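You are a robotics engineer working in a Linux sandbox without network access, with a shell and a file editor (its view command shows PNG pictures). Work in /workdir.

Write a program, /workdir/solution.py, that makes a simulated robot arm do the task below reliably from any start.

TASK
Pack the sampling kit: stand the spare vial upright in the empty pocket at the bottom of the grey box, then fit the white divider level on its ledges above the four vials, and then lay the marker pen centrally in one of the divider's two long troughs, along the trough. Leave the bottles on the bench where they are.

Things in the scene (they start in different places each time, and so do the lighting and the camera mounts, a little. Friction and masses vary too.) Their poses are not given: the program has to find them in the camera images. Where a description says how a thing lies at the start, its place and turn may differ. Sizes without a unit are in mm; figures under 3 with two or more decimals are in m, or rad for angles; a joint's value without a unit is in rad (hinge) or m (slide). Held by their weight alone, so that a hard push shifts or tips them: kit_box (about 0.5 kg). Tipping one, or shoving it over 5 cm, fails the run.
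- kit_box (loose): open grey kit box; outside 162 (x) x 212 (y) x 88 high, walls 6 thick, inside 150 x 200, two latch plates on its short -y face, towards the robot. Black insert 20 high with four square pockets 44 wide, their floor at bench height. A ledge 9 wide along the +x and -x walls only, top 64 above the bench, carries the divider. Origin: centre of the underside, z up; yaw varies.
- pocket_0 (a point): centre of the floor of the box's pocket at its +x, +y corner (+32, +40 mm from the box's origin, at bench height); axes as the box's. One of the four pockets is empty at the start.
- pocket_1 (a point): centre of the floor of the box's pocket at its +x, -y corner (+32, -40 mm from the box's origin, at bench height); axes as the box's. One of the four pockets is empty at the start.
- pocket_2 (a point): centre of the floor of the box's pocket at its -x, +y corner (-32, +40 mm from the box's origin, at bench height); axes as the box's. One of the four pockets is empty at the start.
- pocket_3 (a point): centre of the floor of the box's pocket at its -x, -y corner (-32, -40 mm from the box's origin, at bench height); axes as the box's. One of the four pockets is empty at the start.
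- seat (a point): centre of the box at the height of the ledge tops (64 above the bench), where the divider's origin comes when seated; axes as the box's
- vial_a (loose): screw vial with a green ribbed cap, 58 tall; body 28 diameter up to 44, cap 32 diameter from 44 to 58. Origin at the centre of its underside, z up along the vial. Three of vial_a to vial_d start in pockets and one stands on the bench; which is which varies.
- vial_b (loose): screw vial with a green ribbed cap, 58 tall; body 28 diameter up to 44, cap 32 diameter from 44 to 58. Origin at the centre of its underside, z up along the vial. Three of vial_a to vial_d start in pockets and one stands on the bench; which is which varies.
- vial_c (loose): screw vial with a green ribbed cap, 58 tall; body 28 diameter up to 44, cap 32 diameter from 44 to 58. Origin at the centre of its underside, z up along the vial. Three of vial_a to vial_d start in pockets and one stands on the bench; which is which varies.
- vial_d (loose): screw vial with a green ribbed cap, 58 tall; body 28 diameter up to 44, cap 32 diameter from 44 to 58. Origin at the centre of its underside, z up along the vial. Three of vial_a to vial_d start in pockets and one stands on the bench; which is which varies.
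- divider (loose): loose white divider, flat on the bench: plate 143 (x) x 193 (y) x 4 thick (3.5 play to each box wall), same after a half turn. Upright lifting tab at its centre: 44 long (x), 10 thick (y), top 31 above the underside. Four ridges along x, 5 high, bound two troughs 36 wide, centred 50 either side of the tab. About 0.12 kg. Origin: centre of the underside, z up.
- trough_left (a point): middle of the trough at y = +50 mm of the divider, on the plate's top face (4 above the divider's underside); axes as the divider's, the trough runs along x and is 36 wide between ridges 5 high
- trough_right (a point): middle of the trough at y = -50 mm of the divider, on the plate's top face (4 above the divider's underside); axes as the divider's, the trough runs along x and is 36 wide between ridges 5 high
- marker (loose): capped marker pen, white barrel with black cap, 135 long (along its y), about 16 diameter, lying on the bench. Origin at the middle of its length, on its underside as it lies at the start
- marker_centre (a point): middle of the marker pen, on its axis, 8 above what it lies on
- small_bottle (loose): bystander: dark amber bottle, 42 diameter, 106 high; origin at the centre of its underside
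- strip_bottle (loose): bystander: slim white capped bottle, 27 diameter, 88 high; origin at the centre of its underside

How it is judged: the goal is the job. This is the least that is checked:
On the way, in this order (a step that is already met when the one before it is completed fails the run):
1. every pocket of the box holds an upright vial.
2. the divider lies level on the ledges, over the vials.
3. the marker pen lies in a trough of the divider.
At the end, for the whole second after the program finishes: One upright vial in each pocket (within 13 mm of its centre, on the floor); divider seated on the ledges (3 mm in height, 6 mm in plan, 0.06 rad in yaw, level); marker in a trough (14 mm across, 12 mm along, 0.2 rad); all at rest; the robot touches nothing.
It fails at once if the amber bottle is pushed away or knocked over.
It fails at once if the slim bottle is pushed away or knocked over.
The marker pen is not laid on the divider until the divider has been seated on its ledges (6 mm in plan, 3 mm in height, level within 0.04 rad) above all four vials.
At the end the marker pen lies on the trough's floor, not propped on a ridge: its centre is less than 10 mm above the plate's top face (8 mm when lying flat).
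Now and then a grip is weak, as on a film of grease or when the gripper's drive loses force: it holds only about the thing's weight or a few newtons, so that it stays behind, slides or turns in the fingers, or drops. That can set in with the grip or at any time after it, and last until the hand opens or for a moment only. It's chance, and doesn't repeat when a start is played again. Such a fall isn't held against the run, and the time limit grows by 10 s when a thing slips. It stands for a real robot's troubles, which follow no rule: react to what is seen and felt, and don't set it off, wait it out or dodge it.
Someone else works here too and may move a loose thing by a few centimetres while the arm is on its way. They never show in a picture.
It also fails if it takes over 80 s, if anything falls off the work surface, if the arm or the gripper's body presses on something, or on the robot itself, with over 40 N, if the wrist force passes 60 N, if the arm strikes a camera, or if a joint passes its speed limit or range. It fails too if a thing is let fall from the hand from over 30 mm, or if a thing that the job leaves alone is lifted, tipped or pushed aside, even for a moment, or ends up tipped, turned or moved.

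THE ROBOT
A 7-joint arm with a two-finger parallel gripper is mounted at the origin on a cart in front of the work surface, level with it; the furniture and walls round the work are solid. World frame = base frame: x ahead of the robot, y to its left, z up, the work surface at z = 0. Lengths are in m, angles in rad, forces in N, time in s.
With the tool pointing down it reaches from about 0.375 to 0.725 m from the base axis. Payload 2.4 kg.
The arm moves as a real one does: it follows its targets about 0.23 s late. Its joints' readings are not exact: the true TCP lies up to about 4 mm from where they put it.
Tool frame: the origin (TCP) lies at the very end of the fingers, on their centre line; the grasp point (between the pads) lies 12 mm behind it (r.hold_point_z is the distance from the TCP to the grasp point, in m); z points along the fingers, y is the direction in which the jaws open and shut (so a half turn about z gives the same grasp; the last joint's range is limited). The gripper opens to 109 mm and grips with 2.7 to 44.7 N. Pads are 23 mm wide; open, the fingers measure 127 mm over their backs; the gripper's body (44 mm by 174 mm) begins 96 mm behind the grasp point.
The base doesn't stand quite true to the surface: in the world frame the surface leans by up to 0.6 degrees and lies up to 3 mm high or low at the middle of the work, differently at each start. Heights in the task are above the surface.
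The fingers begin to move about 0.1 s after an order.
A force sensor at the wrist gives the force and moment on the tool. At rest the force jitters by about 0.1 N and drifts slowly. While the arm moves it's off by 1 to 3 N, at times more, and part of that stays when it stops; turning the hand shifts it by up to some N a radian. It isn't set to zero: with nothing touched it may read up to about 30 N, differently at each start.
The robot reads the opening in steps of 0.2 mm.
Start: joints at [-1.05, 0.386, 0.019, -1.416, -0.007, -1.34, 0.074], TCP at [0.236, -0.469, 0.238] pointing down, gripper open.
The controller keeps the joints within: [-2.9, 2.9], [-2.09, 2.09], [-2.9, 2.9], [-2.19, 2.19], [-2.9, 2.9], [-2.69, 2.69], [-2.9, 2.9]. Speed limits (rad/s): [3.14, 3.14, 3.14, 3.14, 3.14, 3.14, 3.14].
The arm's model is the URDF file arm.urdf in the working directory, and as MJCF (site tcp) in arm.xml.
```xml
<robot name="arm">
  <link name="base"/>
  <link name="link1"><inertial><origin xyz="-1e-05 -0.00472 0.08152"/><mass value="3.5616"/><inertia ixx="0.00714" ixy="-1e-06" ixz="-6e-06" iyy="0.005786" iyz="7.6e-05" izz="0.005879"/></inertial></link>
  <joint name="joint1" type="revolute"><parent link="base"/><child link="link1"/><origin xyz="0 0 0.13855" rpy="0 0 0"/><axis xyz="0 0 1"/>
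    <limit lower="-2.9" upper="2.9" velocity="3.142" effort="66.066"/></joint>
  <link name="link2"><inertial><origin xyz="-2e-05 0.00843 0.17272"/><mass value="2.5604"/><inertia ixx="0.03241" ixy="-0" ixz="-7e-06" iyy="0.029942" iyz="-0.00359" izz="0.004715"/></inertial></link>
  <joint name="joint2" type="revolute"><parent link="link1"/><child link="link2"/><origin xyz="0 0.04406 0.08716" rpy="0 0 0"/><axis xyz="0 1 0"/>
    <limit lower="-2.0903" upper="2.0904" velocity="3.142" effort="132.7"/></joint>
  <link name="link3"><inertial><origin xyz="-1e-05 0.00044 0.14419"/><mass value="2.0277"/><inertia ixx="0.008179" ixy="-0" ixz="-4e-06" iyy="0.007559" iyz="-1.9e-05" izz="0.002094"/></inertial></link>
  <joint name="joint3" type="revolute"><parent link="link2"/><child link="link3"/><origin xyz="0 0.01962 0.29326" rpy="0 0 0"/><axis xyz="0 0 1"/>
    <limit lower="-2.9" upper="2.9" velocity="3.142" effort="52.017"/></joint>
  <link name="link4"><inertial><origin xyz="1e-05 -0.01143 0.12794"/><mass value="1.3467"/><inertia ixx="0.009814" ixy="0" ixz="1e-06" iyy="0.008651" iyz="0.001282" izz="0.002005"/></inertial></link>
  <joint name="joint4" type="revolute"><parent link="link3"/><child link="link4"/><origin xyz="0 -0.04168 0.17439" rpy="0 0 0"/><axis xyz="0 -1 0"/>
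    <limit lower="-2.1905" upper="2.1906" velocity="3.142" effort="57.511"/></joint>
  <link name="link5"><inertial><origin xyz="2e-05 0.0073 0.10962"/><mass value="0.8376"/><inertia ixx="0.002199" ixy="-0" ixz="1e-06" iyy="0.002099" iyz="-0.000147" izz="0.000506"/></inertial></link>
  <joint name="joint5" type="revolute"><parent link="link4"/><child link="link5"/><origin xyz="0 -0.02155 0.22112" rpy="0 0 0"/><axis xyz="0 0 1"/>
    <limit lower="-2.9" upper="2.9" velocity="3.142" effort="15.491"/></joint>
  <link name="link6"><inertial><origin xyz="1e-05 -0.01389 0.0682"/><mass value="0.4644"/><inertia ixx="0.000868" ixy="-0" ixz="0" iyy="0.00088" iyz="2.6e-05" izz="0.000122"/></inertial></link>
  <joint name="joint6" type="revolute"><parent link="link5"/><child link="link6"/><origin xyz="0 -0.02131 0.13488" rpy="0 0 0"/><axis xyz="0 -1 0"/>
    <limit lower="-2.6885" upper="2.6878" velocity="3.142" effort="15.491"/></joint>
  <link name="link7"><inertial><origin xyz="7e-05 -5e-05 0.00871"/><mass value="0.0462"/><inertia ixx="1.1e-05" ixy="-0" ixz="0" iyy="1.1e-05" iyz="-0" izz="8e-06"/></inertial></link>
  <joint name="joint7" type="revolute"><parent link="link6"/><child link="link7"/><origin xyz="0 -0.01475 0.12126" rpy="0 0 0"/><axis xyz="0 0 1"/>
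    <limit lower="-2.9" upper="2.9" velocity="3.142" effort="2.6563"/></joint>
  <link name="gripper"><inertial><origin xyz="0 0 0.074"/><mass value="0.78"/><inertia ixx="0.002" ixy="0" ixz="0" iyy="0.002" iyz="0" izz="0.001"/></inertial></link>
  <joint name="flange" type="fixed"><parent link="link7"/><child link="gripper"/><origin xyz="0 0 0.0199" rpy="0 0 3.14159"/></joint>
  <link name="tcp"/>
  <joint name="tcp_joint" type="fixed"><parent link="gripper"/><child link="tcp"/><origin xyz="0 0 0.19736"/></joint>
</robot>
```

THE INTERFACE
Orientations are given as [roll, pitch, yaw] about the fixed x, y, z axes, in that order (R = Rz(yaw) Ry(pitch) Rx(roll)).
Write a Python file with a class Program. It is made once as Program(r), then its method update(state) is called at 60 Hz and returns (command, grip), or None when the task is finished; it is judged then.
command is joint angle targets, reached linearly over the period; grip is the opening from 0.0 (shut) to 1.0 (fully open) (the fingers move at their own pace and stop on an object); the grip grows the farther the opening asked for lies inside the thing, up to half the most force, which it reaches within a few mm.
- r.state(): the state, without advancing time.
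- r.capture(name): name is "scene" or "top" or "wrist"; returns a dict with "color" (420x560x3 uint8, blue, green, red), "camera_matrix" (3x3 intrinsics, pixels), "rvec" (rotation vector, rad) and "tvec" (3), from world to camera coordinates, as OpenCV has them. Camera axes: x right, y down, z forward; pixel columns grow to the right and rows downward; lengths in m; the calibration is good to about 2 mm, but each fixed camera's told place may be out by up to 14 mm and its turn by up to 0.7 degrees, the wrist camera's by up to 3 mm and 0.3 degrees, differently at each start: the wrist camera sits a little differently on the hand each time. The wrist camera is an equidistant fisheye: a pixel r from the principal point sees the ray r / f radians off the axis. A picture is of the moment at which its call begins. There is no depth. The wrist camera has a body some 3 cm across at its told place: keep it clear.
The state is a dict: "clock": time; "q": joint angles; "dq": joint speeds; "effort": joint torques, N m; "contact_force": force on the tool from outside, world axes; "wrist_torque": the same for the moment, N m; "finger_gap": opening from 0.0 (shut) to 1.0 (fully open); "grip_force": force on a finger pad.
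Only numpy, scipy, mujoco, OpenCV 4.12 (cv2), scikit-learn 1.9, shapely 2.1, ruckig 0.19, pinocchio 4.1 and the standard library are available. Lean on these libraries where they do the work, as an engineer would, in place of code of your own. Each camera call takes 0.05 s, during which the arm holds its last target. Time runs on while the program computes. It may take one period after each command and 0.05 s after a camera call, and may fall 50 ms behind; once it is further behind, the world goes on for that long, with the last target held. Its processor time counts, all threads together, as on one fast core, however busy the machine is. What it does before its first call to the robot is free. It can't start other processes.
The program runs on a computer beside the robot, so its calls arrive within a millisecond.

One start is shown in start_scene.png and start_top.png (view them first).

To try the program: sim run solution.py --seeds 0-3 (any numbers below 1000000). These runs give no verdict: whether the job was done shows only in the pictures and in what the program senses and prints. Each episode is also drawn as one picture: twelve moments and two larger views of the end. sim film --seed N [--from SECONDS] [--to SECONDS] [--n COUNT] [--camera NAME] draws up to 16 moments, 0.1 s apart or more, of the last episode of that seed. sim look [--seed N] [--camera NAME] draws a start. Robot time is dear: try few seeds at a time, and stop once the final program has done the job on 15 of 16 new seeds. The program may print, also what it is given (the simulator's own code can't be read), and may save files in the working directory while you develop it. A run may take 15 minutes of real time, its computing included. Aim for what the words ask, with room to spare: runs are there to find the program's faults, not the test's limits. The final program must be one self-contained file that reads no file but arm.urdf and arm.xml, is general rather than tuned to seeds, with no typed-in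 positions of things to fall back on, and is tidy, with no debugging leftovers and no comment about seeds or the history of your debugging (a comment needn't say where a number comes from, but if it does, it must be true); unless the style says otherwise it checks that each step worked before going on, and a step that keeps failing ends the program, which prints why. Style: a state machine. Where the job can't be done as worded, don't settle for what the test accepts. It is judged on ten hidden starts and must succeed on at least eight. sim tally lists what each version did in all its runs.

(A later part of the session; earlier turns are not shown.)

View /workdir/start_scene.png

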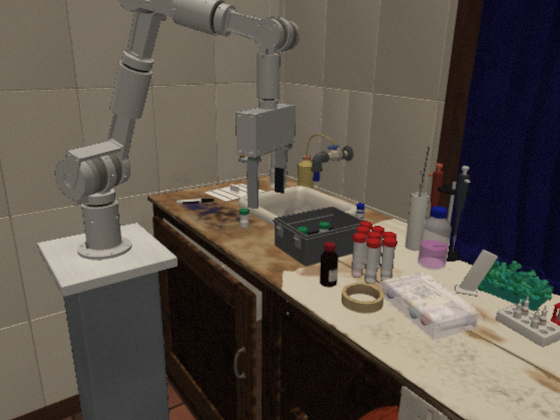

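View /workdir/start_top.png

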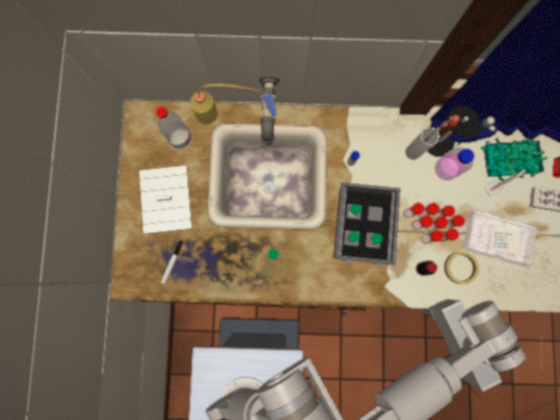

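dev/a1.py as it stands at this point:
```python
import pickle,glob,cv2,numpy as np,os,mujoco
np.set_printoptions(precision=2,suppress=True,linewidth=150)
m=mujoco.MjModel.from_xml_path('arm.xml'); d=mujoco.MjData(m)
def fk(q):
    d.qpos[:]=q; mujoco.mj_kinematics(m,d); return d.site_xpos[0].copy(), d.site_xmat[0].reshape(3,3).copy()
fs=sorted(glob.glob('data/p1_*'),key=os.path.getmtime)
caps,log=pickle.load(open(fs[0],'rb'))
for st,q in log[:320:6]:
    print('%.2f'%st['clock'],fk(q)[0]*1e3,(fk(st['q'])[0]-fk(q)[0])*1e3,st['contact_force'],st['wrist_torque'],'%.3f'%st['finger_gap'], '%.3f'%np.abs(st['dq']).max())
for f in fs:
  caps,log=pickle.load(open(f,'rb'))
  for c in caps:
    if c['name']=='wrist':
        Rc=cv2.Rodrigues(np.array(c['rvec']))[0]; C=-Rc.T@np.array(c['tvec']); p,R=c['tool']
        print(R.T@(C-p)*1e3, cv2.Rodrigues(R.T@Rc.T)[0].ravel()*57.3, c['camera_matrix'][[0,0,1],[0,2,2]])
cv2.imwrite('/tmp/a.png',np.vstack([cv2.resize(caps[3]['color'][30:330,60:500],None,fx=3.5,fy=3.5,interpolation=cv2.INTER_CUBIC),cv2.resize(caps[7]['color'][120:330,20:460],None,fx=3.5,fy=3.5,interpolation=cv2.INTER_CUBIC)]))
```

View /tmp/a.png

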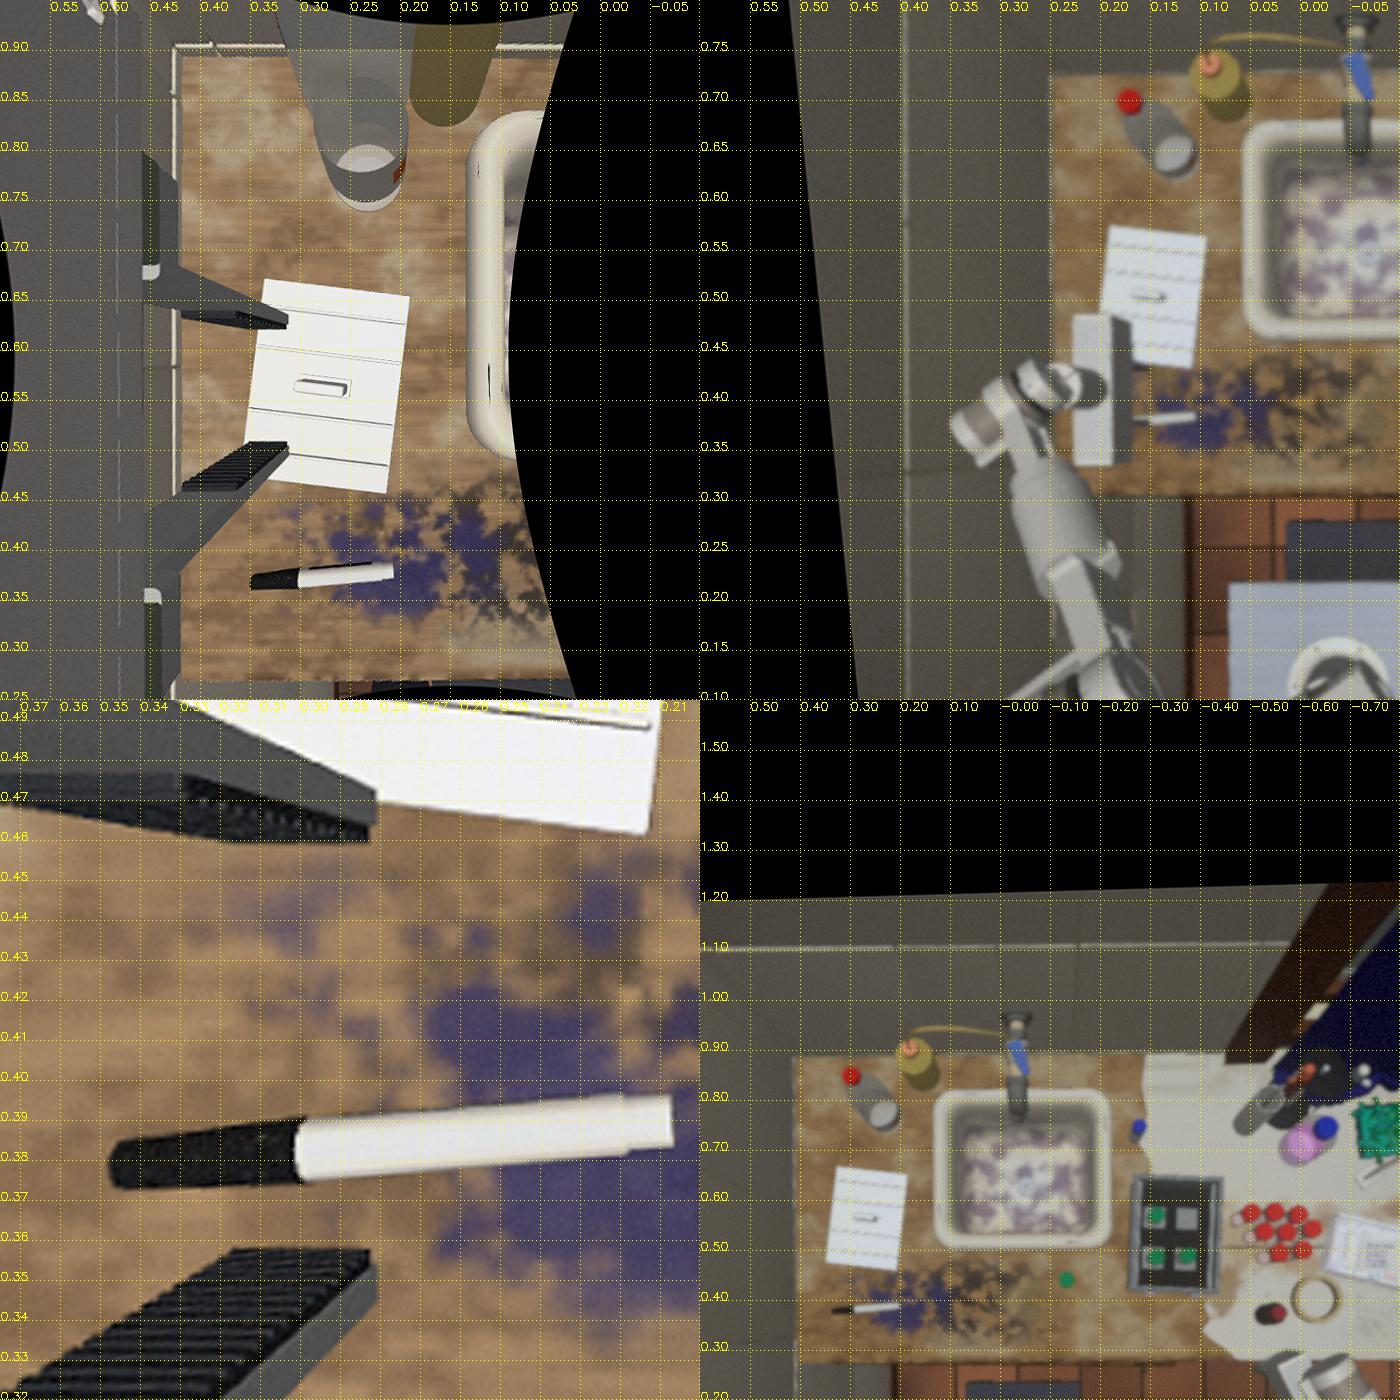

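```bash
cd /workdir; cat > dev/part1.py <<'E'
"""Packs the sampling kit: spare vial into its pocket, divider onto the ledges, marker into a trough.

The top camera gives rough places. The wrist camera then measures each thing before it is gripped,
in the hand, and after it is let go, by fitting the thing's known shape to the picture.
Poses are 4x4 matrices in the world frame unless said otherwise; units are m, rad, N and s.
"""
from collections import Counter
from enum import Enum, auto

import cv2
import mujoco
import numpy as np
from ruckig import InputParameter, Ruckig, Trajectory
from scipy.optimize import least_squares
from scipy.spatial.transform import Rotation

# The things
RIM_HEIGHT = 0.088
BOX_INSIDE = np.array([0.075, 0.100])       # half sizes
BOX_OUTSIDE = np.array([0.081, 0.106])
SEAT_HEIGHT = 0.064
LEDGE_X = 0.066
POCKETS = np.array([[0.032, 0.040], [0.032, -0.040], [-0.032, 0.040], [-0.032, -0.040]])
CAP_RADIUS, CAP_HALF_HEIGHT = 0.016, 0.007
CAP_HEIGHT = 0.051                          # a vial's pose is that of the middle of its cap
PLATE = np.array([0.0715, 0.0965])          # half sizes
PLATE_TOP, TAB_TOP, TAB_THICKNESS = 0.004, 0.031, 0.010
TROUGH_Y = 0.050
MARKER_RADIUS, MARKER_HALF = 0.008, 0.0675  # its pose is at its middle, x towards the cap
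MARKER_CAP_X = 0.0255

# The furniture
BENCH_MIDDLE, BENCH_REACH = np.array([0.50, 0.0]), np.array([0.22, 0.46])   # area searched
WALL_LIMIT_Y = 0.412                        # the robot stays this side of the left wall
LANE_X = 0.41                               # strip of bench between the sink and the front edge

# The robot
PERIOD = 1 / 60
FULL_GAP = 0.109
UP = np.array([0.0, 0.0, 1.0])


# ---------------------------------------------------------------- geometry

def pose(xyz=(0, 0, 0), yaw=0.0, tilt=(0, 0)):
    """A turn about z, then a tilt by a horizontal rotation vector, at a place."""
    T = np.eye(4)
    T[:3, :3] = (cv2.Rodrigues(np.array([*tilt, 0.0]))[0]
                 @ cv2.Rodrigues(np.array([0.0, 0.0, yaw]))[0])
    T[:3, 3] = xyz
    return T


DOWN = np.diag([1.0, -1.0, -1.0, 1.0])      # between a z-up frame and the tool's
HALF_TURN = np.diag([-1.0, -1.0, 1.0, 1.0])
inv = np.linalg.inv
norm = np.linalg.norm


def apply(T, points):
    return np.asarray(points) @ T[:3, :3].T + T[:3, 3]


def raised(T, dz):
    return pose(dz * UP) @ T


def at_height(T, z):
    return raised(T, z - T[2, 3])


def tilt_of(T):
    """The horizontal rotation vector that takes the vertical to the pose's z axis."""
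    axis = np.array([-T[1, 2], T[0, 2]])
    return axis * np.arctan2(norm(axis), T[2, 2]) / max(norm(axis), 1e-12)


def yaw_of(T):
    level = pose(tilt=-tilt_of(T)) @ T
    return np.arctan2(level[1, 0], level[0, 0])


def wrap(angle, period=2 * np.pi):
    return (angle + period / 2) % period - period / 2


def apart(A, B):
    """Distance in plan."""
    return norm(A[:2, 3] - B[:2, 3])


def corners(half, z, centre=(0, 0)):
    """A horizontal rectangle, counter-clockwise."""
    xy = np.array([[1, -1], [1, 1], [-1, 1], [-1, -1]]) * half + centre
    return np.c_[xy, np.full(4, z)]


# ---------------------------------------------------------------- shapes
# A shape maps the camera's place, in the thing's frame, to points on the edges visible from there
# and the edges' directions. Seen from the camera, every edge has its brighter side on its left.

def sample_edges(segments, step):
    points, directions = [], []
    for a, b in np.asarray(segments, float):
        n = max(2, round(norm(b - a) / step))
        points.append(a + np.outer((np.arange(n) + 0.5) / n, b - a))
        directions.append(np.tile((b - a) / norm(b - a), (n, 1)))
    return np.vstack(points), np.vstack(directions)


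def loop(points):
    return list(zip(points, np.roll(points, -1, axis=0)))


def box_shape(eye):
    ledge = np.array([(BOX_INSIDE[0] - LEDGE_X) / 2, BOX_INSIDE[1]])
    segments = (loop(corners(BOX_INSIDE, RIM_HEIGHT - 0.002)[::-1])
                + loop(corners(ledge, SEAT_HEIGHT, (LEDGE_X + ledge[0], 0)))
                + loop(corners(ledge, SEAT_HEIGHT, (-LEDGE_X - ledge[0], 0))))
    points, directions = sample_edges(segments, 0.008)
    at_rim = points + (eye - points) * ((RIM_HEIGHT - points[:, 2]) / (eye[2] - points[:, 2]))[:, None]
    seen = (points[:, 2] > SEAT_HEIGHT) | (np.abs(at_rim[:, :2]) < BOX_INSIDE - 0.001).all(axis=1)
    return points[seen], directions[seen]


def divider_shape(eye):
    return sample_edges(loop(corners(PLATE, PLATE_TOP)), 0.007)


def marker_shape(eye):
    top = np.array([0, eye[1], eye[2]]) / norm(eye[1:])
    left, along = np.array([0, top[2], -top[1]]), np.array([1.0, 0, 0])

    def at(x, across, up=0.0):
        return x * along + across * left + up * top

    tail, neck, cap, tip = -MARKER_HALF, -MARKER_HALF + 0.012, MARKER_CAP_X, MARKER_HALF
    sides = [(at(neck, -0.0073), at(cap, -0.0073)), (at(cap, 0.0073), at(neck, 0.0073)),
             (at(tip, -0.0063), at(cap, -0.008)), (at(cap, 0.008), at(tip, 0.0063))]
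    ends = [(at(tail, 0.004, h), at(tail, -0.004, h)) for h in [0.006 * np.sign(eye[0] - tail)]]
    ends += [(at(tip, 0.004, h), at(tip, -0.004, h)) for h in [0.005 * np.sign(tip - eye[0])]]
    ends += [(at(cap, -0.004, 0.0075), at(cap, 0.004, 0.0075))]
    return tuple(map(np.vstack, zip(sample_edges(sides, 0.005), sample_edges(ends, 0.0013))))


def cap_points():
    angles = np.linspace(0, 2 * np.pi, 48, endpoint=False)
    ring = CAP_RADIUS * np.c_[np.cos(angles), np.sin(angles), 0 * angles]
    return np.vstack([ring + CAP_HALF_HEIGHT * UP, ring - CAP_HALF_HEIGHT * UP])


CAP = cap_points()
COMPASS = CAP[:48:2, :2] / CAP_RADIUS


# ---------------------------------------------------------------- vision

class View:
    """A picture and its camera. Given the tool's pose, it is the wrist's fisheye."""

    def __init__(self, shot, tool=None, gap=0.0):
        self.colour = shot["color"]
        self.K = np.asarray(shot["camera_matrix"])
        self.R = cv2.Rodrigues(np.asarray(shot["rvec"], float))[0]
        self.eye = -self.R.T @ np.ravel(shot["tvec"])
        self.tool = tool
        blue, green, _ = cv2.split(self.colour.astype(np.float32))
        self.grey = cv2.GaussianBlur(0.7 * blue + 0.3 * green, (0, 0), 0.7)
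        self.hidden = np.ones(self.grey.shape, np.uint8)
        self.hidden[3:-3, 3:-3] = 0
        if tool is not None:
            self.hidden[335:] = 1           # the gripper's body
            for side in (-1, 1):
                tip = corners((0.013, 0.006), 0.001, (0, side * (gap / 2 + 0.0045)))
                root = corners((0.017, 0.010), -0.100, (0, side * (gap / 2 + 0.009)))
                self.hide(apply(tool, np.vstack([tip, root])))

    def project(self, points):
        ray = (points - self.eye) @ self.R.T
        if self.tool is None:
            scale = 1 / ray[..., 2]
        else:
            off_axis = np.hypot(ray[..., 0], ray[..., 1]) + 1e-12
            scale = np.arctan2(off_axis, ray[..., 2]) / off_axis
        return ray[..., :2] * scale[..., None] * self.K[0, 0] + self.K[:2, 2]

    def on_plane(self, pixel, z):
        xy = (pixel - self.K[:2, 2]) / self.K[0, 0]
        if self.tool is not None:
            xy = xy * np.tan(norm(xy)) / max(norm(xy), 1e-12)
        ray = np.append(xy, 1) @ self.R
        return self.eye + ray * (z - self.eye[2]) / ray[2]

    def hide(self, points):
        """Leaves out the part of the picture that a convex body covers."""
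        cv2.fillConvexPoly(self.hidden, cv2.convexHull(self.project(points).round().astype(np.int32)), 1)

    def hide_divider(self, divider):
        self.hide(apply(divider, sample_edges(loop(corners(PLATE + 0.002, PLATE_TOP)), 0.004)[0]))

    @staticmethod
    def sample(image, pixels):
        return cv2.remap(image, pixels.astype(np.float32), None, cv2.INTER_LINEAR,
                         borderMode=cv2.BORDER_REPLICATE)

    def search(self, shape, guesses, reach, keep):
        """Slides the guesses, which share one place in plan, up to reach each way over a plan
        view of the picture's edges. Returns the poses that match best."""
        cell, bins = 0.003, 16
        middle = guesses[0][:3, 3]
        templates = []
        for guess in guesses:
            points, directions = shape(apply(inv(guess), self.eye))
            ends = apply(guess, np.stack([points, points + 1e-4 * directions])) - self.eye
            ends = (self.eye - middle + ends * (middle[2] - self.eye[2]) / ends[..., 2:])[..., :2]
            dx, dy = (ends[1] - ends[0]).T
            turn = np.round(np.arctan2(dx, -dy) * bins / (2 * np.pi)) % bins
            templates.append(np.c_[turn, np.round(ends[0] / cell)].astype(int))
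        pad = max(np.abs(t[:, 1:]).max() for t in templates)
        nx, ny = np.round(np.broadcast_to(reach, 2) / cell).astype(int)
        i, j = np.mgrid[-nx - pad:nx + pad + 1, -ny - pad:ny + pad + 1]
        pixels = self.project(middle + cell * np.dstack([i, j, 0 * i]))
        grey = self.grey if self.tool is None else cv2.GaussianBlur(self.grey, (0, 0), 1.3)
        gx, gy = np.gradient(np.log(self.sample(grey, pixels) + 25))
        size = np.hypot(gx, gy) + 1e-6
        unknown = self.sample(self.hidden, pixels) > 0
        responses = []
        for angle in np.arange(bins, dtype=np.float32) * 2 * np.pi / bins:
            agreement = np.maximum(gx * np.cos(angle) + gy * np.sin(angle), 0) / size
            response = np.square(np.square(agreement)) * size / (size + 0.1)
            response[unknown] = 0.15
            responses.append(cv2.GaussianBlur(response, (3, 3), 0.7))
        found = []
        for guess, template in zip(guesses, templates):
            total = np.zeros((2 * nx + 1, 2 * ny + 1), np.float32)
            for turn, a, b in (template + [0, pad, pad]).tolist():
                total += responses[turn][a:a + 2 * nx + 1, b:b + 2 * ny + 1]
            a, b = np.unravel_index(total.argmax(), total.shape)
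            scale = cell * (self.eye[2] - guess[2, 3]) / (self.eye[2] - middle[2])
            found.append((total[a, b] / len(template), pose(scale * np.array([a - nx, b - ny, 0])) @ guess))
        return [T for _, T in sorted(found, key=lambda f: -f[0])[:keep]]

    def fit(self, shape, guess, spread):
        """Pulls the shape onto the nearest edges. spread is how far the guess may be out along and
        about the thing's own axes. Returns the pose and the share of its edges that were found."""
        def moved(x):
            shift = x * spread
            return guess @ pose(shift[:3], shift[5], shift[3:5])

        x = np.zeros(6)
        points, directions = shape(apply(inv(guess), self.eye))
        for reach in ((2.5, 2) if self.tool is None else (7, 5, 3, 3)):
            pixels = self.project(apply(moved(x), points))
            along = self.project(apply(moved(x), points + 1e-4 * directions)) - pixels
            normals = np.c_[along[:, 1], -along[:, 0]] / norm(along, axis=1)[:, None]
            steps = np.arange(-reach - 1, reach + 1.01, 0.25)
            lines = pixels[:, None] + steps[:, None] * normals[:, None]
            seen = ~self.sample(self.hidden, lines[:, 4:-4]).any(axis=1)
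            if seen.sum() < 0.15 * len(points):
                return guess, 0.0
            profile = self.sample(self.grey, lines)
            rise = profile[:, 8:] - profile[:, :-8]
            offset = steps[4:-4][rise.argmax(axis=1)]
            usable = seen & (rise.max(axis=1) > 6)
            edges = pixels + offset[:, None] * normals

            def misfit(x):
                return ((self.project(apply(moved(x), points)) - edges) * normals).sum(axis=1)[usable]

            error = misfit(x)
            slope = np.array([(misfit(x + 0.01 * e) - error) / 0.01 for e in np.eye(6)]).T
            for tolerance in np.geomspace(reach, reach / 5, 4):
                weighted = slope.T / (1 + (error / tolerance) ** 2) ** 2
                x -= np.linalg.solve(weighted @ slope + 4 * np.eye(6), weighted @ error + 4 * x)
                error = misfit(x)
        return moved(x), (np.abs(error) < 1.3).sum() / seen.sum()

    def locate(self, shape, guesses, reach, spread, keep=3, least=0.6):
        """The shape's pose near the guesses, or None."""
        fits = [self.fit(shape, T, np.asarray(spread)) for T in self.search(shape, guesses, reach, keep)]
        best = max(share for _, share in fits)
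        return next(T for T, share in fits if share >= best - 0.03) if best >= least else None

    def caps(self, without=()):
        """Outlines of the green patches, leaving out the caps at the given poses."""
        hsv = cv2.cvtColor(cv2.GaussianBlur(self.colour, (3, 3), 0), cv2.COLOR_BGR2HSV)
        green = cv2.subtract(self.colour[..., 1], self.colour[..., 2])
        mask = cv2.inRange(hsv, (55, 90, 30), (92, 255, 255))
        mask[green < 0.3 * cv2.dilate(green, np.ones((5, 5), np.uint8))] = 0
        for cap in without:
            cv2.fillConvexPoly(mask, cv2.convexHull(self.project(apply(cap, 1.1 * CAP)).round().astype(np.int32)), 0)
        width = 3 if self.tool is None else 7
        mask = cv2.morphologyEx(mask, cv2.MORPH_CLOSE, np.ones((3, 3), np.uint8))
        mask = cv2.morphologyEx(mask, cv2.MORPH_OPEN, cv2.getStructuringElement(cv2.MORPH_ELLIPSE, (width, width)))
        area = np.pi * (CAP_RADIUS * self.K[0, 0] / (self.eye[2] - CAP_HEIGHT)) ** 2
        outlines = cv2.findContours(mask, cv2.RETR_EXTERNAL, cv2.CHAIN_APPROX_NONE)[0]
        return [o[:, 0].astype(float) for o in outlines if 0.15 < cv2.contourArea(o) / area < 4]

    def nearest_cap(self, place, without=()):
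        pixel = self.project(place)
        return min(self.caps(without), key=lambda o: norm(o.mean(axis=0) - pixel), default=None)


def fit_cap(sightings, guess, spread):
    """Fits a cap to (view, outline) pairs. spread is how far the guess may be out along its three
    axes and about its first two. Returns the pose and the mean misfit in pixels."""
    extents = [(outline @ COMPASS.T).max(axis=0) + 0.2 for _, outline in sightings]

    def moved(x):
        shift = x * spread
        return guess @ pose(shift[:3], tilt=shift[3:])

    def misfit(x):
        points = apply(moved(x), CAP)
        return np.concatenate([(view.project(points) @ COMPASS.T).max(axis=0) - extent
                               for (view, _), extent in zip(sightings, extents)] + [x])

    result = least_squares(misfit, np.zeros(5), loss="soft_l1", max_nfev=20, ftol=1e-3)
    return moved(result.x), np.abs(result.fun[:-5]).mean()
E
cat > dev/t1.py <<'E'
exec(open('dev/part1.py').read())
import pickle,glob,os,time
np.set_printoptions(precision=1,suppress=True,linewidth=150)
def show(T): return None if T is None else (T[:3,3]*1e3, np.degrees(np.r_[yaw_of(T),tilt_of(T)]))
def draw(v,items):
    im=v.colour.copy(); im[v.hidden>0,2]=160; im=cv2.resize(im,None,fx=2,fy=2,interpolation=cv2.INTER_CUBIC)
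    for sh,T in items:
        if T is None: continue
        for p in v.project(apply(T,sh(apply(inv(T),v.eye))[0])): cv2.circle(im,tuple((p*2+.5).round().astype(int).tolist()),1,(0,0,255),-1)
    return im
if __name__=='__main__':
  FL=[.01,.01,.005,.006,.006,.1]; ims=[]
  for f in sorted(glob.glob('data/p1_*'),key=os.path.getmtime):
    caps,log=pickle.load(open(f,'rb')); v=View(caps[0]); res={}
    for sh,z,n,per in((box_shape,0,36,np.pi),(divider_shape,0,36,np.pi),(marker_shape,.008,72,2*np.pi)):
        t=time.process_time(); res[sh]=v.locate(sh,[pose((*BENCH_MIDDLE,z),a) for a in np.arange(n)*per/n],BENCH_REACH,[.01,.01,.001,.001,.001,.1],least=0); print(sh.__name__,show(res[sh]),v.fit(sh,res[sh],np.ones(6)*1e-4)[1],time.process_time()-t)
    ims=[draw(v,res.items())]
    for k,sh in((2,box_shape),(3,box_shape),(6,divider_shape),(7,divider_shape),(6,marker_shape),(7,marker_shape)):
        t=time.process_time(); v=View(caps[k],np.r_[np.c_[caps[k]['tool'][1],caps[k]['tool'][0]],[[0,0,0,1]]],.6*.109)
        T=v.locate(sh,[res[sh]@pose(yaw=a) for a in np.arange(-4,5)*.06],.06,FL,least=0)
        print('  ',k,sh.__name__,show(T),v.fit(sh,T,np.ones(6)*1e-4)[1],time.process_time()-t)
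        if (k,sh) in((3,box_shape),(6,divider_shape),(7,marker_shape)): ims.append(draw(v,[(sh,T)]))
    for k in (2,3,4,5):
        v=View(caps[k],np.r_[np.c_[caps[k]['tool'][1],caps[k]['tool'][0]],[[0,0,0,1]]],.6*.109)
        for o in v.caps():
            T,e=fit_cap([(v,o)],pose(v.on_plane(o.mean(0),.051)),np.array([.02,.02,.02,1e-3,1e-3])); print('   cap',k,T[:3,3]*1e3,'%.2f'%e)
  cv2.imwrite('/tmp/a.png',np.vstack([np.hstack(ims[:2]),np.hstack(ims[2:])]))
E
OMP_NUM_THREADS=1 python3 dev/t1.py
```

View /tmp/a.png

```text
box_shape (array([ 543.6, -342.1,   -0. ]), array([77.6, -0. , -0. ])) 0.45180722891566266 0.08479804299999999
divider_shape (array([603.9, 240.4,   0. ]), array([92.9,  0. , -0. ])) 1.0 0.04917448899999999
marker_shape (array([383.8, 260.3,   8. ]), array([-160.1,   -0. ,    0. ])) 1.0 0.06681962600000002
   2 box_shape (array([ 532.5, -331.8,    5.5]), array([79.1, -0. , -0. ])) 0.9945054945054945 0.03276342199999993
   3 box_shape (array([ 532.1, -332. ,    4.8]), array([79., -0.,  0.])) 0.9593023255813954 0.02702158099999996
   6 divider_shape (array([590.8, 243.4,   4.4]), array([93.4,  0. , -0. ])) 1.0 0.020371017999999963
   7 divider_shape (array([591. , 242.7,   5.8]), array([93.3,  0. , -0.1])) 1.0 0.02014568700000008
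   6 marker_shape (array([362.2, 260.3,   5.6]), array([-159.7,    0. ,   -0. ])) 0.8333333333333334 0.01711604599999994
   7 marker_shape (array([369.8, 259.9,  10.5]), array([-160.,   -0.,    0.])) 0.8787878787878788 0.015968886000000015
   cap 2 [ 496.3 -283.9   33.8] 0.30
   cap 2 [ 581.4 -306.5   37.2] 0.29
   cap 2 [ 482.5 -356.5   39.9] 0.15
   cap 3 [ 495.9 -284.3   38.4] 0.32
   cap 3 [ 580.6 -307.    40.9] 0.29
   cap 3 [ 481.8 -356.8   42.3] 0.19
   cap 4 [434.7 -41.2  39.6] 0.23
   cap 5 [434.3 -41.8  44.1] 0.31
box_shape (array([ 550.3, -304.5,   -0. ]), array([95.3, -0. , -0. ])) 0.463855421686747 0.07894612099999998
divider_shape (array([554.1, 330.5,   0. ]), array([93.,  0.,  0.])) 1.0 0.044727916999999895
marker_shape (array([480.3, 192.1,   8. ]), array([15.8,  0. , -0. ])) 1.0 0.06552148499999999
   2 box_shape (array([ 562.1, -314.6,    3.4]), array([96.1, -0. , -0. ])) 1.0 0.02521995999999993
   3 box_shape (array([ 561.7, -314.9,    3.1]), array([96.,  0., -0.])) 0.9760479041916168 0.02528555999999993
   6 divider_shape (array([564.3, 318.5,  -0.5]), array([93.1,  0. ,  0. ])) 0.9857142857142858 0.016859345999999942
   7 divider_shape (array([565.2, 317.6,  -0.6]), array([92.9,  0. ,  0. ])) 0.8840579710144928 0.016733746000000105
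   6 marker_shape (array([492.2, 179.3,   8.2]), array([16.8, -0. ,  0. ])) 0.8636363636363636 0.016187657000000133
   7 marker_shape (array([492.5, 178.5,   7.6]), array([16.6,  0. , -0. ])) 0.8939393939393939 0.016003635999999988
   cap 2 [ 602.7 -271.3   28.6] 0.39
   cap 2 [ 521.2 -279.3   32.8] 0.23
   cap 2 [ 528.1 -349.    36.3] 0.21
   cap 3 [ 601.6 -272.2   34.9] 0.39
   cap 3 [ 520.9 -279.7   36.7] 0.28
   cap 3 [ 527.6 -349.4   40.8] 0.22
   cap 4 [422.4 -88.9  31.5] 0.20
   cap 5 [422.2 -89.2  38.2] 0.28
box_shape (array([ 524.2, -341.8,   -0. ]), array([86., -0., -0.])) 0.608433734939759 0.07924269099999992
divider_shape (array([563.6, 266.8,   0. ]), array([83.4,  0. , -0. ])) 1.0 0.048430829000000175
marker_shape (array([383.9, 266.4,   8. ]), array([95.2, -0. , -0. ])) 0.9848484848484849 0.06721916599999989
   2 box_shape (array([ 524.5, -330.6,    7.1]), array([87.3, -0. , -0. ])) 1.0 0.024612139000000033
   3 box_shape (array([ 524.2, -330.9,    7. ]), array([87.2,  0. , -0. ])) 0.9629629629629629 0.024858869999999866
   6 divider_shape (array([565.3, 273.4,   4.5]), array([82.9,  0. ,  0. ])) 1.0 0.01677816600000015
   7 divider_shape (array([565.8, 272.7,   4.7]), array([82.9,  0. , -0. ])) 1.0 0.017485127000000045
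   6 marker_shape (array([378.3, 273.8,   6.1]), array([93.6,  0. ,  0. ])) 0.8787878787878788 0.01588921599999993
   7 marker_shape (array([384.7, 275. ,   9.5]), array([94.6,  0. ,  0. ])) 0.8484848484848485 0.01594502600000003
   cap 2 [ 434.5 -102.2   27.6] 0.21
   cap 2 [ 482.  -293.1   40. ] 0.21
   cap 2 [ 567.5 -292.8   37. ] 0.24
   cap 2 [ 484.7 -356.9   39.8] 0.16
   cap 3 [ 481.4 -293.    42.2] 0.28
   cap 3 [ 567.2 -293.    40.6] 0.42
   cap 3 [ 484.2 -357.2   44.3] 0.19
   cap 4 [ 438.7 -129.    37.5] 0.23
   cap 5 [ 438.5 -129.2   43.1] 0.32
```

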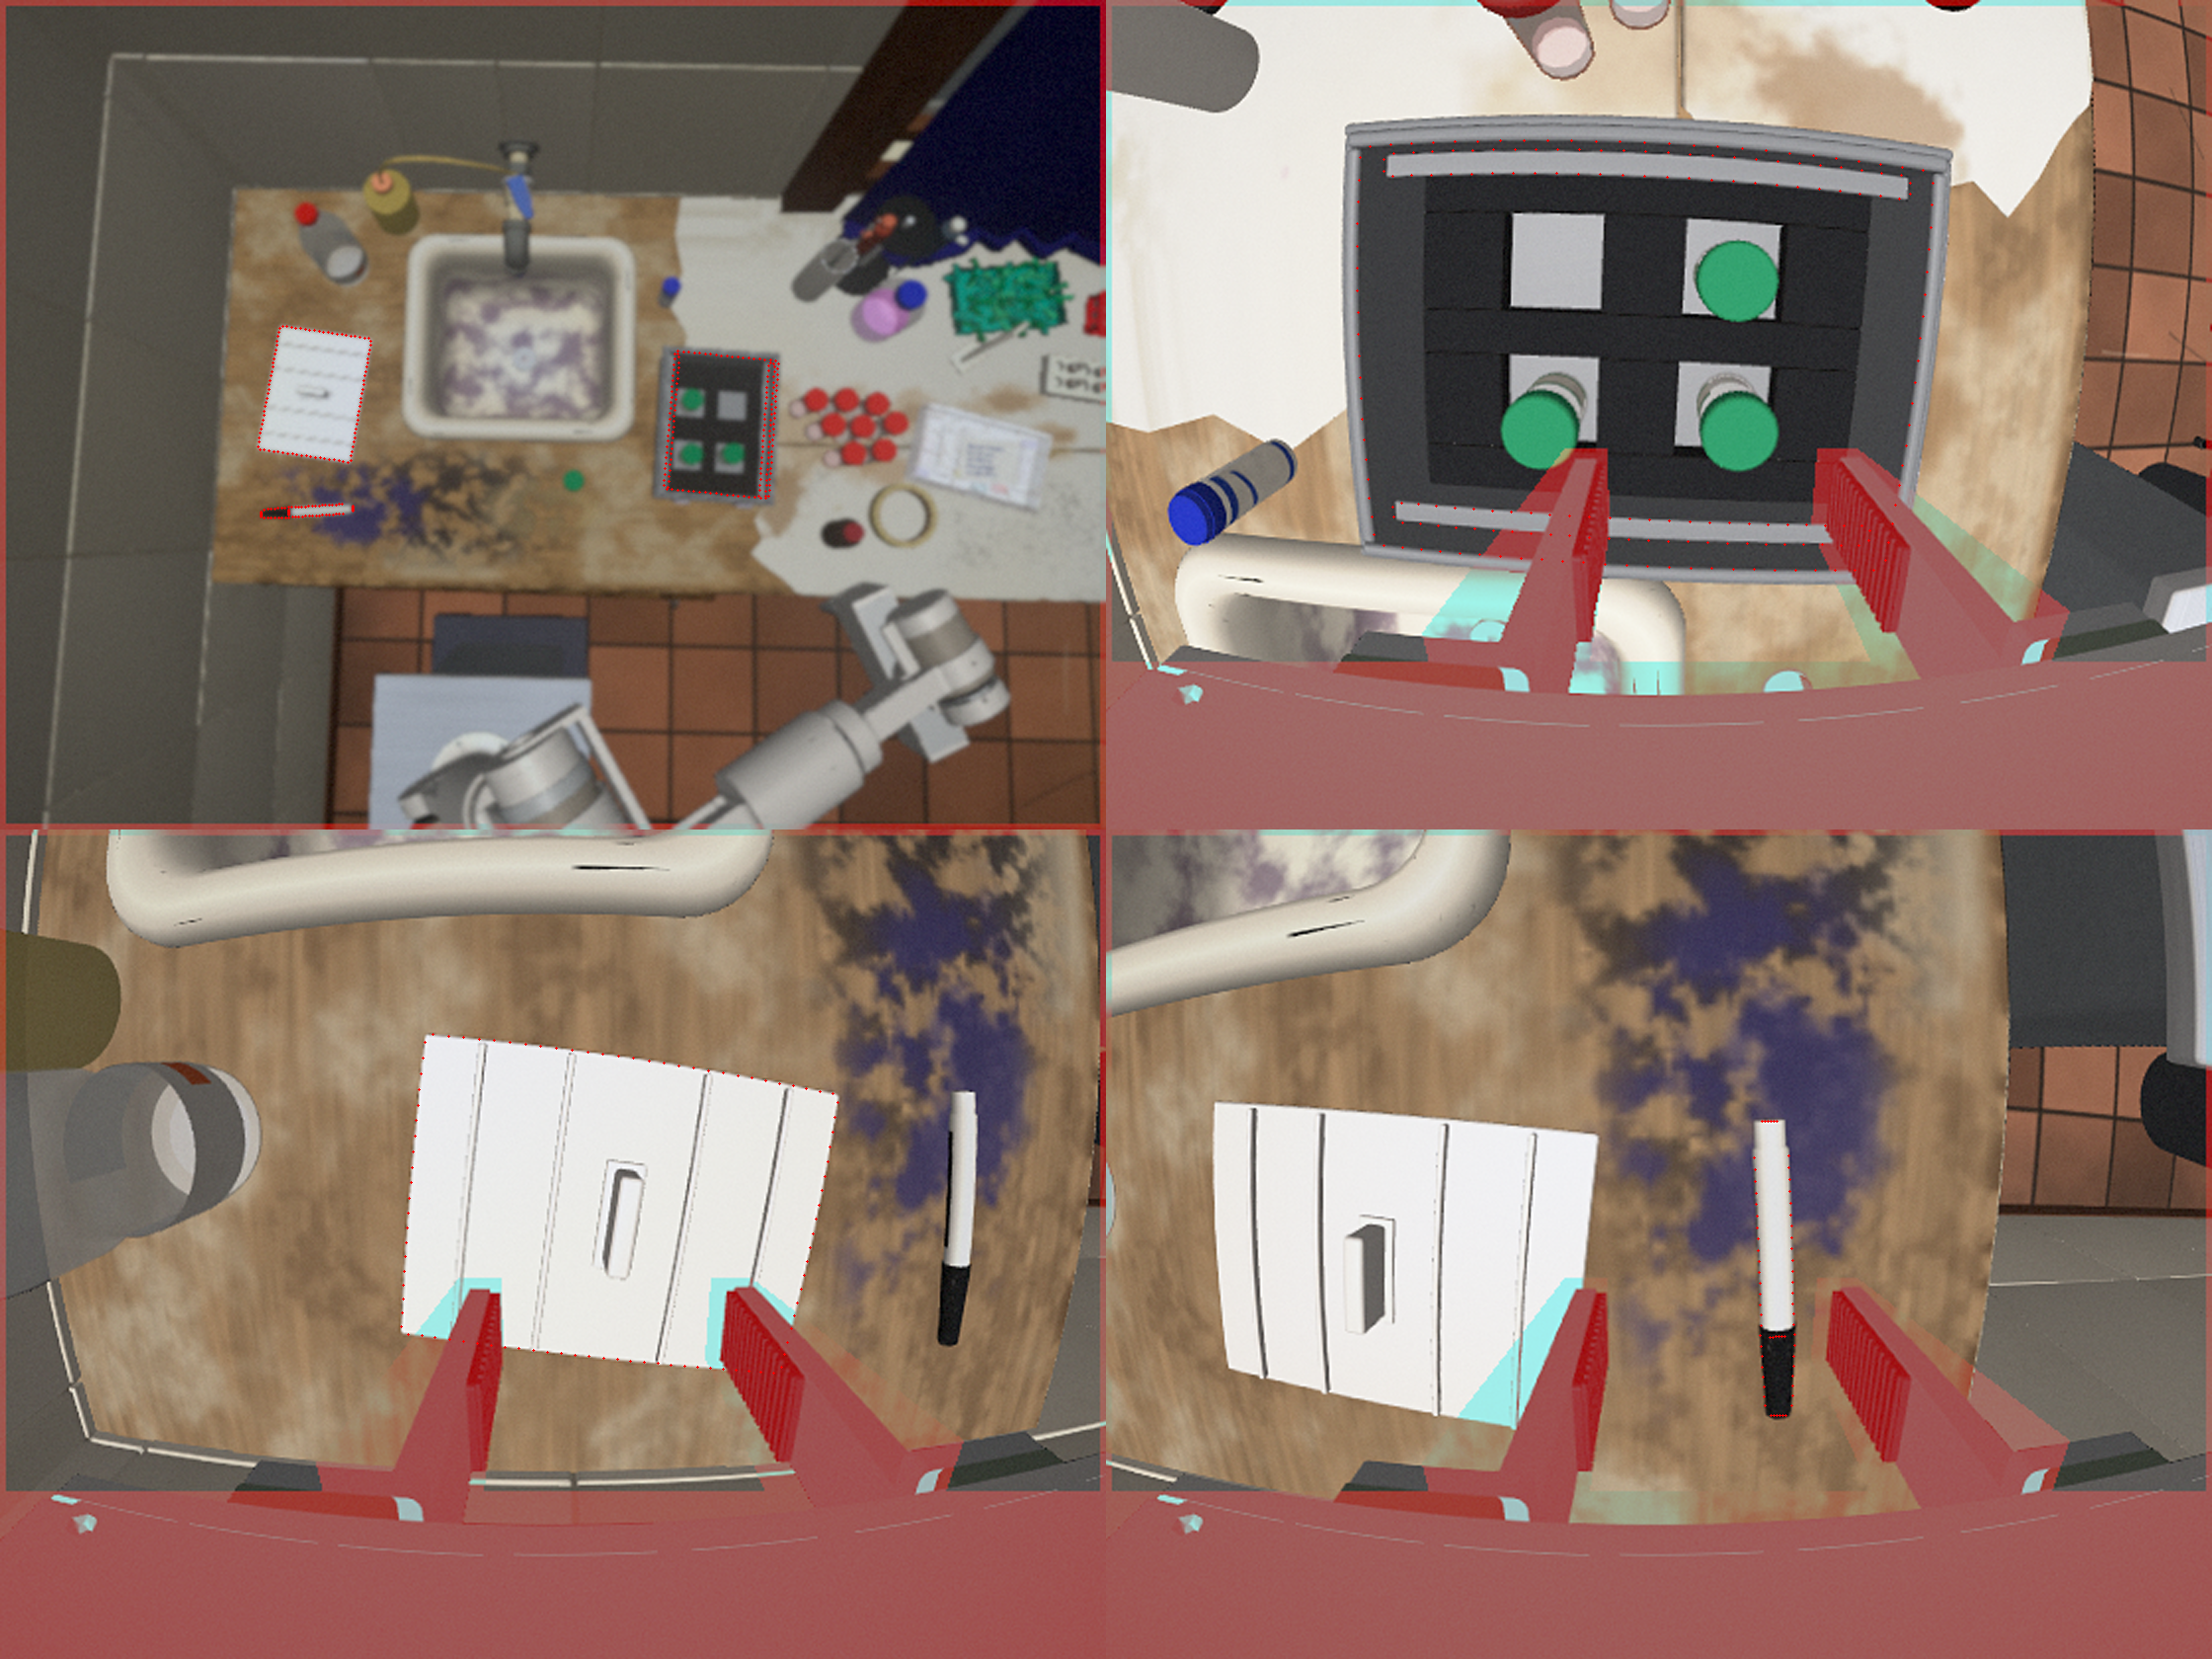

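```bash
cd /workdir; for s in $(seq 12 41); do sim look --seed $s --camera top >/dev/null; done
cat > dev/t2.py <<'E'
import sys; sys.path.insert(0,'dev')
from t1 import *
np.set_printoptions(precision=2)
def wv(c): return View(c,np.r_[np.c_[c['tool'][1],c['tool'][0]],[[0,0,0,1]]],.6*.109)
def resid(v,T,seg,r=3):
    p,d=sample_edges([seg],.002); px=v.project(apply(T,p)); al=v.project(apply(T,p+1e-4*d))-px; n=np.c_[al[:,1],-al[:,0]]/norm(al,axis=1)[:,None]
    st=np.arange(-r-1,r+1.01,.25); L=px[:,None]+st[:,None]*n[:,None]; pr=v.sample(v.grey,L); ri=pr[:,8:]-pr[:,:-8]; ok=~v.sample(v.hidden,L).any(1)
    return np.median((st[4:-4][ri.argmax(1)]*.1/norm(al,axis=1))[ok]) if ok.any() else np.nan
FL=np.array([.01,.01,.005,.006,.006,.1])
for f in sorted(glob.glob('data/p1_*'),key=os.path.getmtime):
    caps,log=pickle.load(open(f,'rb'))
    for k in (2,3):
        v=wv(caps[k]); T=v.locate(box_shape,[pose((.53,-.32,0),-1.57+a) for a in np.arange(-4,5)*.06],.06,FL)
        l=np.array([.0045,.1])
        print('z%.1f'%(T[2,3]*1e3),*[np.array([resid(v,T,s) for s in loop(c)]) for c in (corners(BOX_INSIDE,.086)[::-1],corners(l,.064,(.0705,0)),corners(l,.064,(-.0705,0)),corners(BOX_OUTSIDE,.085)[::-1],corners((.022,.022),0,POCKETS[0]))])
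    v=wv(caps[7]); T=v.locate(marker_shape,[pose((.42,.25,.008),a) for a in np.arange(72)*.0873],.12,FL)
    print('marker',T[2,3],[resid(v,T,np.array(s),8) for s in ([(.0255,-.004,.0075),(.0255,.004,.0075)],)])
top=caps[0]; top=pickle.load(open(sorted(glob.glob('data/p1_*'),key=os.path.getmtime)[0],'rb'))[0][0]
for s,i in enumerate(list(range(1,13))+list(range(15,45))):
    v=View(dict(top,color=cv2.imread(f'pics/look_{i}.png'))); o=[]
    for sh,z,n,per in((box_shape,0,36,np.pi),(divider_shape,0,36,np.pi),(marker_shape,.008,72,2*np.pi)):
        T=v.locate(sh,[pose((*BENCH_MIDDLE,z),a) for a in np.arange(n)*per/n],BENCH_REACH,[.01,.01,.001,.001,.001,.1],least=0)
        o.append('%4.0f %4.0f %4.0f %.2f |'%(*T[:2,3]*1e3,np.degrees(yaw_of(T)),v.fit(sh,T,np.ones(6)*1e-4)[1]))
    print('%2d'%s,*o,[tuple((v.on_plane(c.mean(0),.055)[:2]*1e3).astype(int).tolist()) for c in v.caps()])
E
OMP_NUM_THREADS=1 python3 dev/t2.py
```

```text
z5.5 [0.48 0.24 0.43 0.45] [ 0.71  1.22 -0.24  1.22] [-0.25  0.81  0.77  0.82] [-2.85  1.5   2.65  1.37] [ 0.29 -0.29 -0.29  1.42]
z4.8 [0.56 0.36 0.5  0.53] [ 0.57  0.97 -0.18  0.97] [-0.21  0.46  0.82  0.69] [0.78 0.99 0.49 0.62] [ 0.23 -0.47 -0.47  1.62]
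marker 0.010558868007056462 [np.float64(3.1048724845230007)]
z1.5 [ 1.09 -0.97  0.82 -0.22] [ 0.47  2.59  0.23 -2.87] [ 0.    0.58  0.26 -3.  ] [ 1.89 -1.    2.71  2.75] [ 0.3  -2.82 -0.46 -3.5 ]
z1.7 [ 1.15 -2.35  0.5  -0.17] [0.55 0.42 0.   0.37] [ 0.2   0.98  0.24 -0.46] [ 1.58  0.44  0.85 -0.17] [ 0.26 -1.37 -0.77 -0.6 ]
marker 0.007800287726017839 [np.float64(3.430586250286865)]
z7.2 [0.47 0.45 0.43 0.45] [ 0.71  0.98 -0.23  1.21] [-0.26  1.08  0.77   nan] [-2.92  1.14  2.57  0.93] [ 0.42  0.29 -0.43  0.85]
z6.9 [0.41 0.35 0.36 0.27] [ 0.59  1.16 -0.18  1.15] [-0.23  0.91  0.85   nan] [1.41 0.89 0.34 1.41] [ 0.46  0.   -0.47  1.37]
marker 0.00936337162189952 [np.float64(2.877203522709425)]
 0  544 -342   78 0.45 |  604  240   93 1.00 |  384  260 -160 1.00 | [(444, -44), (487, -362), (502, -294), (582, -316)]
 1  596 -297   98 0.63 |  593  344   95 0.99 |  521  202   18 1.00 | [(454, -68), (554, -266), (560, -332), (629, -259)]
 2  566 -325   77 0.39 |  578  287   85 1.00 |  376  253  110 0.89 | [(481, -61), (517, -343), (526, -279), (604, -294)]
 3  429 -328   95 0.56 |  594  256   83 1.00 |  447  327 -110 1.00 | [(391, -358), (390, -291), (435, -115), (468, -291)]
 4  525 -308   81 0.77 |  536  334   94 1.00 |  356  224   51 1.00 | [(408, -65), (482, -332), (492, -271), (571, -284)]
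 5  560 -309   82 0.43 |  593  282  175 1.00 |  464  326   94 0.88 | [(432, -34), (518, -333), (518, -271), (598, -275)]
 6  546 -315   88 0.47 |  604  285   82 1.00 |  426  288   94 0.88 | [(467, -105), (505, -277), (506, -336), (585, -279)]
 7  449 -308   84 0.81 |  611  327   66 0.69 |  433  255  118 1.00 | [(405, -334), (409, -270), (466, -171), (493, -283)]
 8  551 -316   81 0.50 |  574  304   77 1.00 |  394  215  115 1.00 | [(446, -65), (502, -340), (514, -277), (590, -285)]
 9  568 -334   95 0.80 |  630  265   69 1.00 |  376  270  -44 1.00 | [(441, -95), (525, -304), (531, -366), (604, -297)]
10  572 -305   81 0.54 |  559  302   16 1.00 |  384  327   79 0.95 | [(440, -15), (528, -328), (536, -263), (613, -272), (729, -877)]
11  466 -318   75 0.51 |  555  304   82 1.00 |  398  168  150 0.98 | [(414, -337), (422, -60), (426, -276), (508, -290)]
12  580 -304   78 0.44 |  621  268   96 1.00 |  436  210 -134 1.00 | [(454, 14), (532, -320), (546, -262), (624, -273)]
13  561 -325   84 0.66 |  624  307   83 1.00 |  441  172  -47 0.97 | [(452, -47), (517, -348), (525, -285), (600, -293)]
14  470 -338  100 0.86 |  593  315   87 1.00 |  358  336  113 0.98 | [(422, -54), (426, -312), (436, -378), (504, -297)]
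15  569 -314   80 0.83 |  527  259   77 1.00 |  413  151  168 0.98 | [(464, -35), (526, -338), (537, -273), (612, -286)]
16  551 -322   85 0.64 |  525  248  137 1.00 |  461   57  -71 1.00 | [(446, -53), (509, -347), (510, -289), (589, -292)]
17  589 -334   86 0.61 |  574  305    6 0.99 |  424  242  -41 0.98 | [(470, -129), (542, -360), (541, -296), (623, -302)]
18  535 -328   77 0.43 |  638  277   61 1.00 |  454   88  -83 0.95 | [(453, -132), (489, -351), (499, -282), (577, -299)]
19  539 -304   82 0.45 |  543  252   93 1.00 |  545  382  175 1.00 | [(447, -35), (492, -320), (499, -254), (579, -270)]
20  526 -304   90 0.48 |  568  304   18 1.00 |  424  212 -121 1.00 | [(458, -69), (482, -331), (485, -270), (560, -269)]
21  505 -307   76 0.43 |  541  306  174 1.00 |  430  131 -148 0.97 | [(417, -52), (456, -329), (471, -264), (547, -277)]
22  529 -325   91 0.60 |  490  269   97 1.00 |  435   85   87 0.98 | [(443, -71), (483, -293), (487, -356), (561, -289)]
23  474 -296   79 0.44 |  518  320  111 1.00 |  446  119   55 0.98 | [(427, -308), (441, -246), (463, 20), (518, -265)]
24  514 -336   90 0.88 |  623  263   80 1.00 |  458  140  126 1.00 | [(451, -61), (471, -371), (473, -305), (554, -300)]
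25  505 -312   82 0.46 |  525  334   82 1.00 |  434  155 -146 0.98 | [(437, -82), (461, -273), (461, -336), (545, -280)]
26  506 -328   93 0.65 |  508  247  113 1.00 |  442   39   58 0.97 | [(423, -112), (468, -364), (464, -295), (544, -291)]
27  575 -299   82 0.45 |  535  294  131 1.00 |  396  345 -124 1.00 | [(474, -8), (533, -324), (539, -260), (613, -268)]
28  550 -302   80 0.67 |  577  301    2 1.00 |  412  282  -84 1.00 | [(430, -48), (501, -327), (513, -259), (594, -272)]
29  514 -327   88 0.49 |  511  269   19 1.00 |  366  300   79 0.95 | [(448, -112), (469, -355), (472, -291), (552, -298)]
30  516 -333   87 0.51 |  570  289  171 1.00 |  397  364  -10 1.00 | [(450, -81), (472, -364), (472, -296), (552, -298)]
31  526 -314   87 0.56 |  609  235   94 1.00 |  442  197 -118 1.00 | [(437, -45), (481, -344), (484, -282), (562, -280)]
32  505 -299   86 0.82 |  609  313   94 1.00 |  428  208  -76 1.00 | [(456, -69), (465, -329), (470, -265), (544, -269)]
33  526 -324   84 0.66 |  540  248   78 1.00 |  420   41  111 0.97 | [(434, -87), (481, -348), (484, -286), (564, -296)]
34  514 -314   94 0.73 |  582  273   77 1.00 |  380  335 -147 1.00 | [(462, -41), (469, -281), (474, -350), (548, -280)]
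35  498 -319   99 0.72 |  618  290  145 1.00 |  461  316 -138 1.00 | [(437, -39), (451, -296), (463, -361), (531, -278)]
36  454 -336   87 0.78 |  552  269   66 1.00 |  415  119 -160 1.00 | [(415, -305), (415, -367), (434, -136), (494, -302)]
37  538 -311   94 0.72 |  556  277  110 1.00 |  443   74  -70 0.98 | [(430, -117), (496, -344), (495, -282), (576, -276)]
38  548 -335   92 0.73 |  620  268    0 1.00 |  390  233    7 0.98 | [(381, -188), (506, -303), (508, -368), (585, -298)]
39  541 -327   86 0.81 |  602  271  115 1.00 |  485  184  103 0.89 | [(465, -75), (497, -354), (501, -294), (585, -298)]
40  543 -326   79 0.81 |  617  284   72 1.00 |  455  249  -52 1.00 | [(447, -66), (492, -349), (508, -283), (590, -300)]
41  575 -314   95 0.45 |  601  259   92 1.00 |  451  169  -94 0.98 | [(447, -68), (529, -282), (535, -345), (604, -276)]
```

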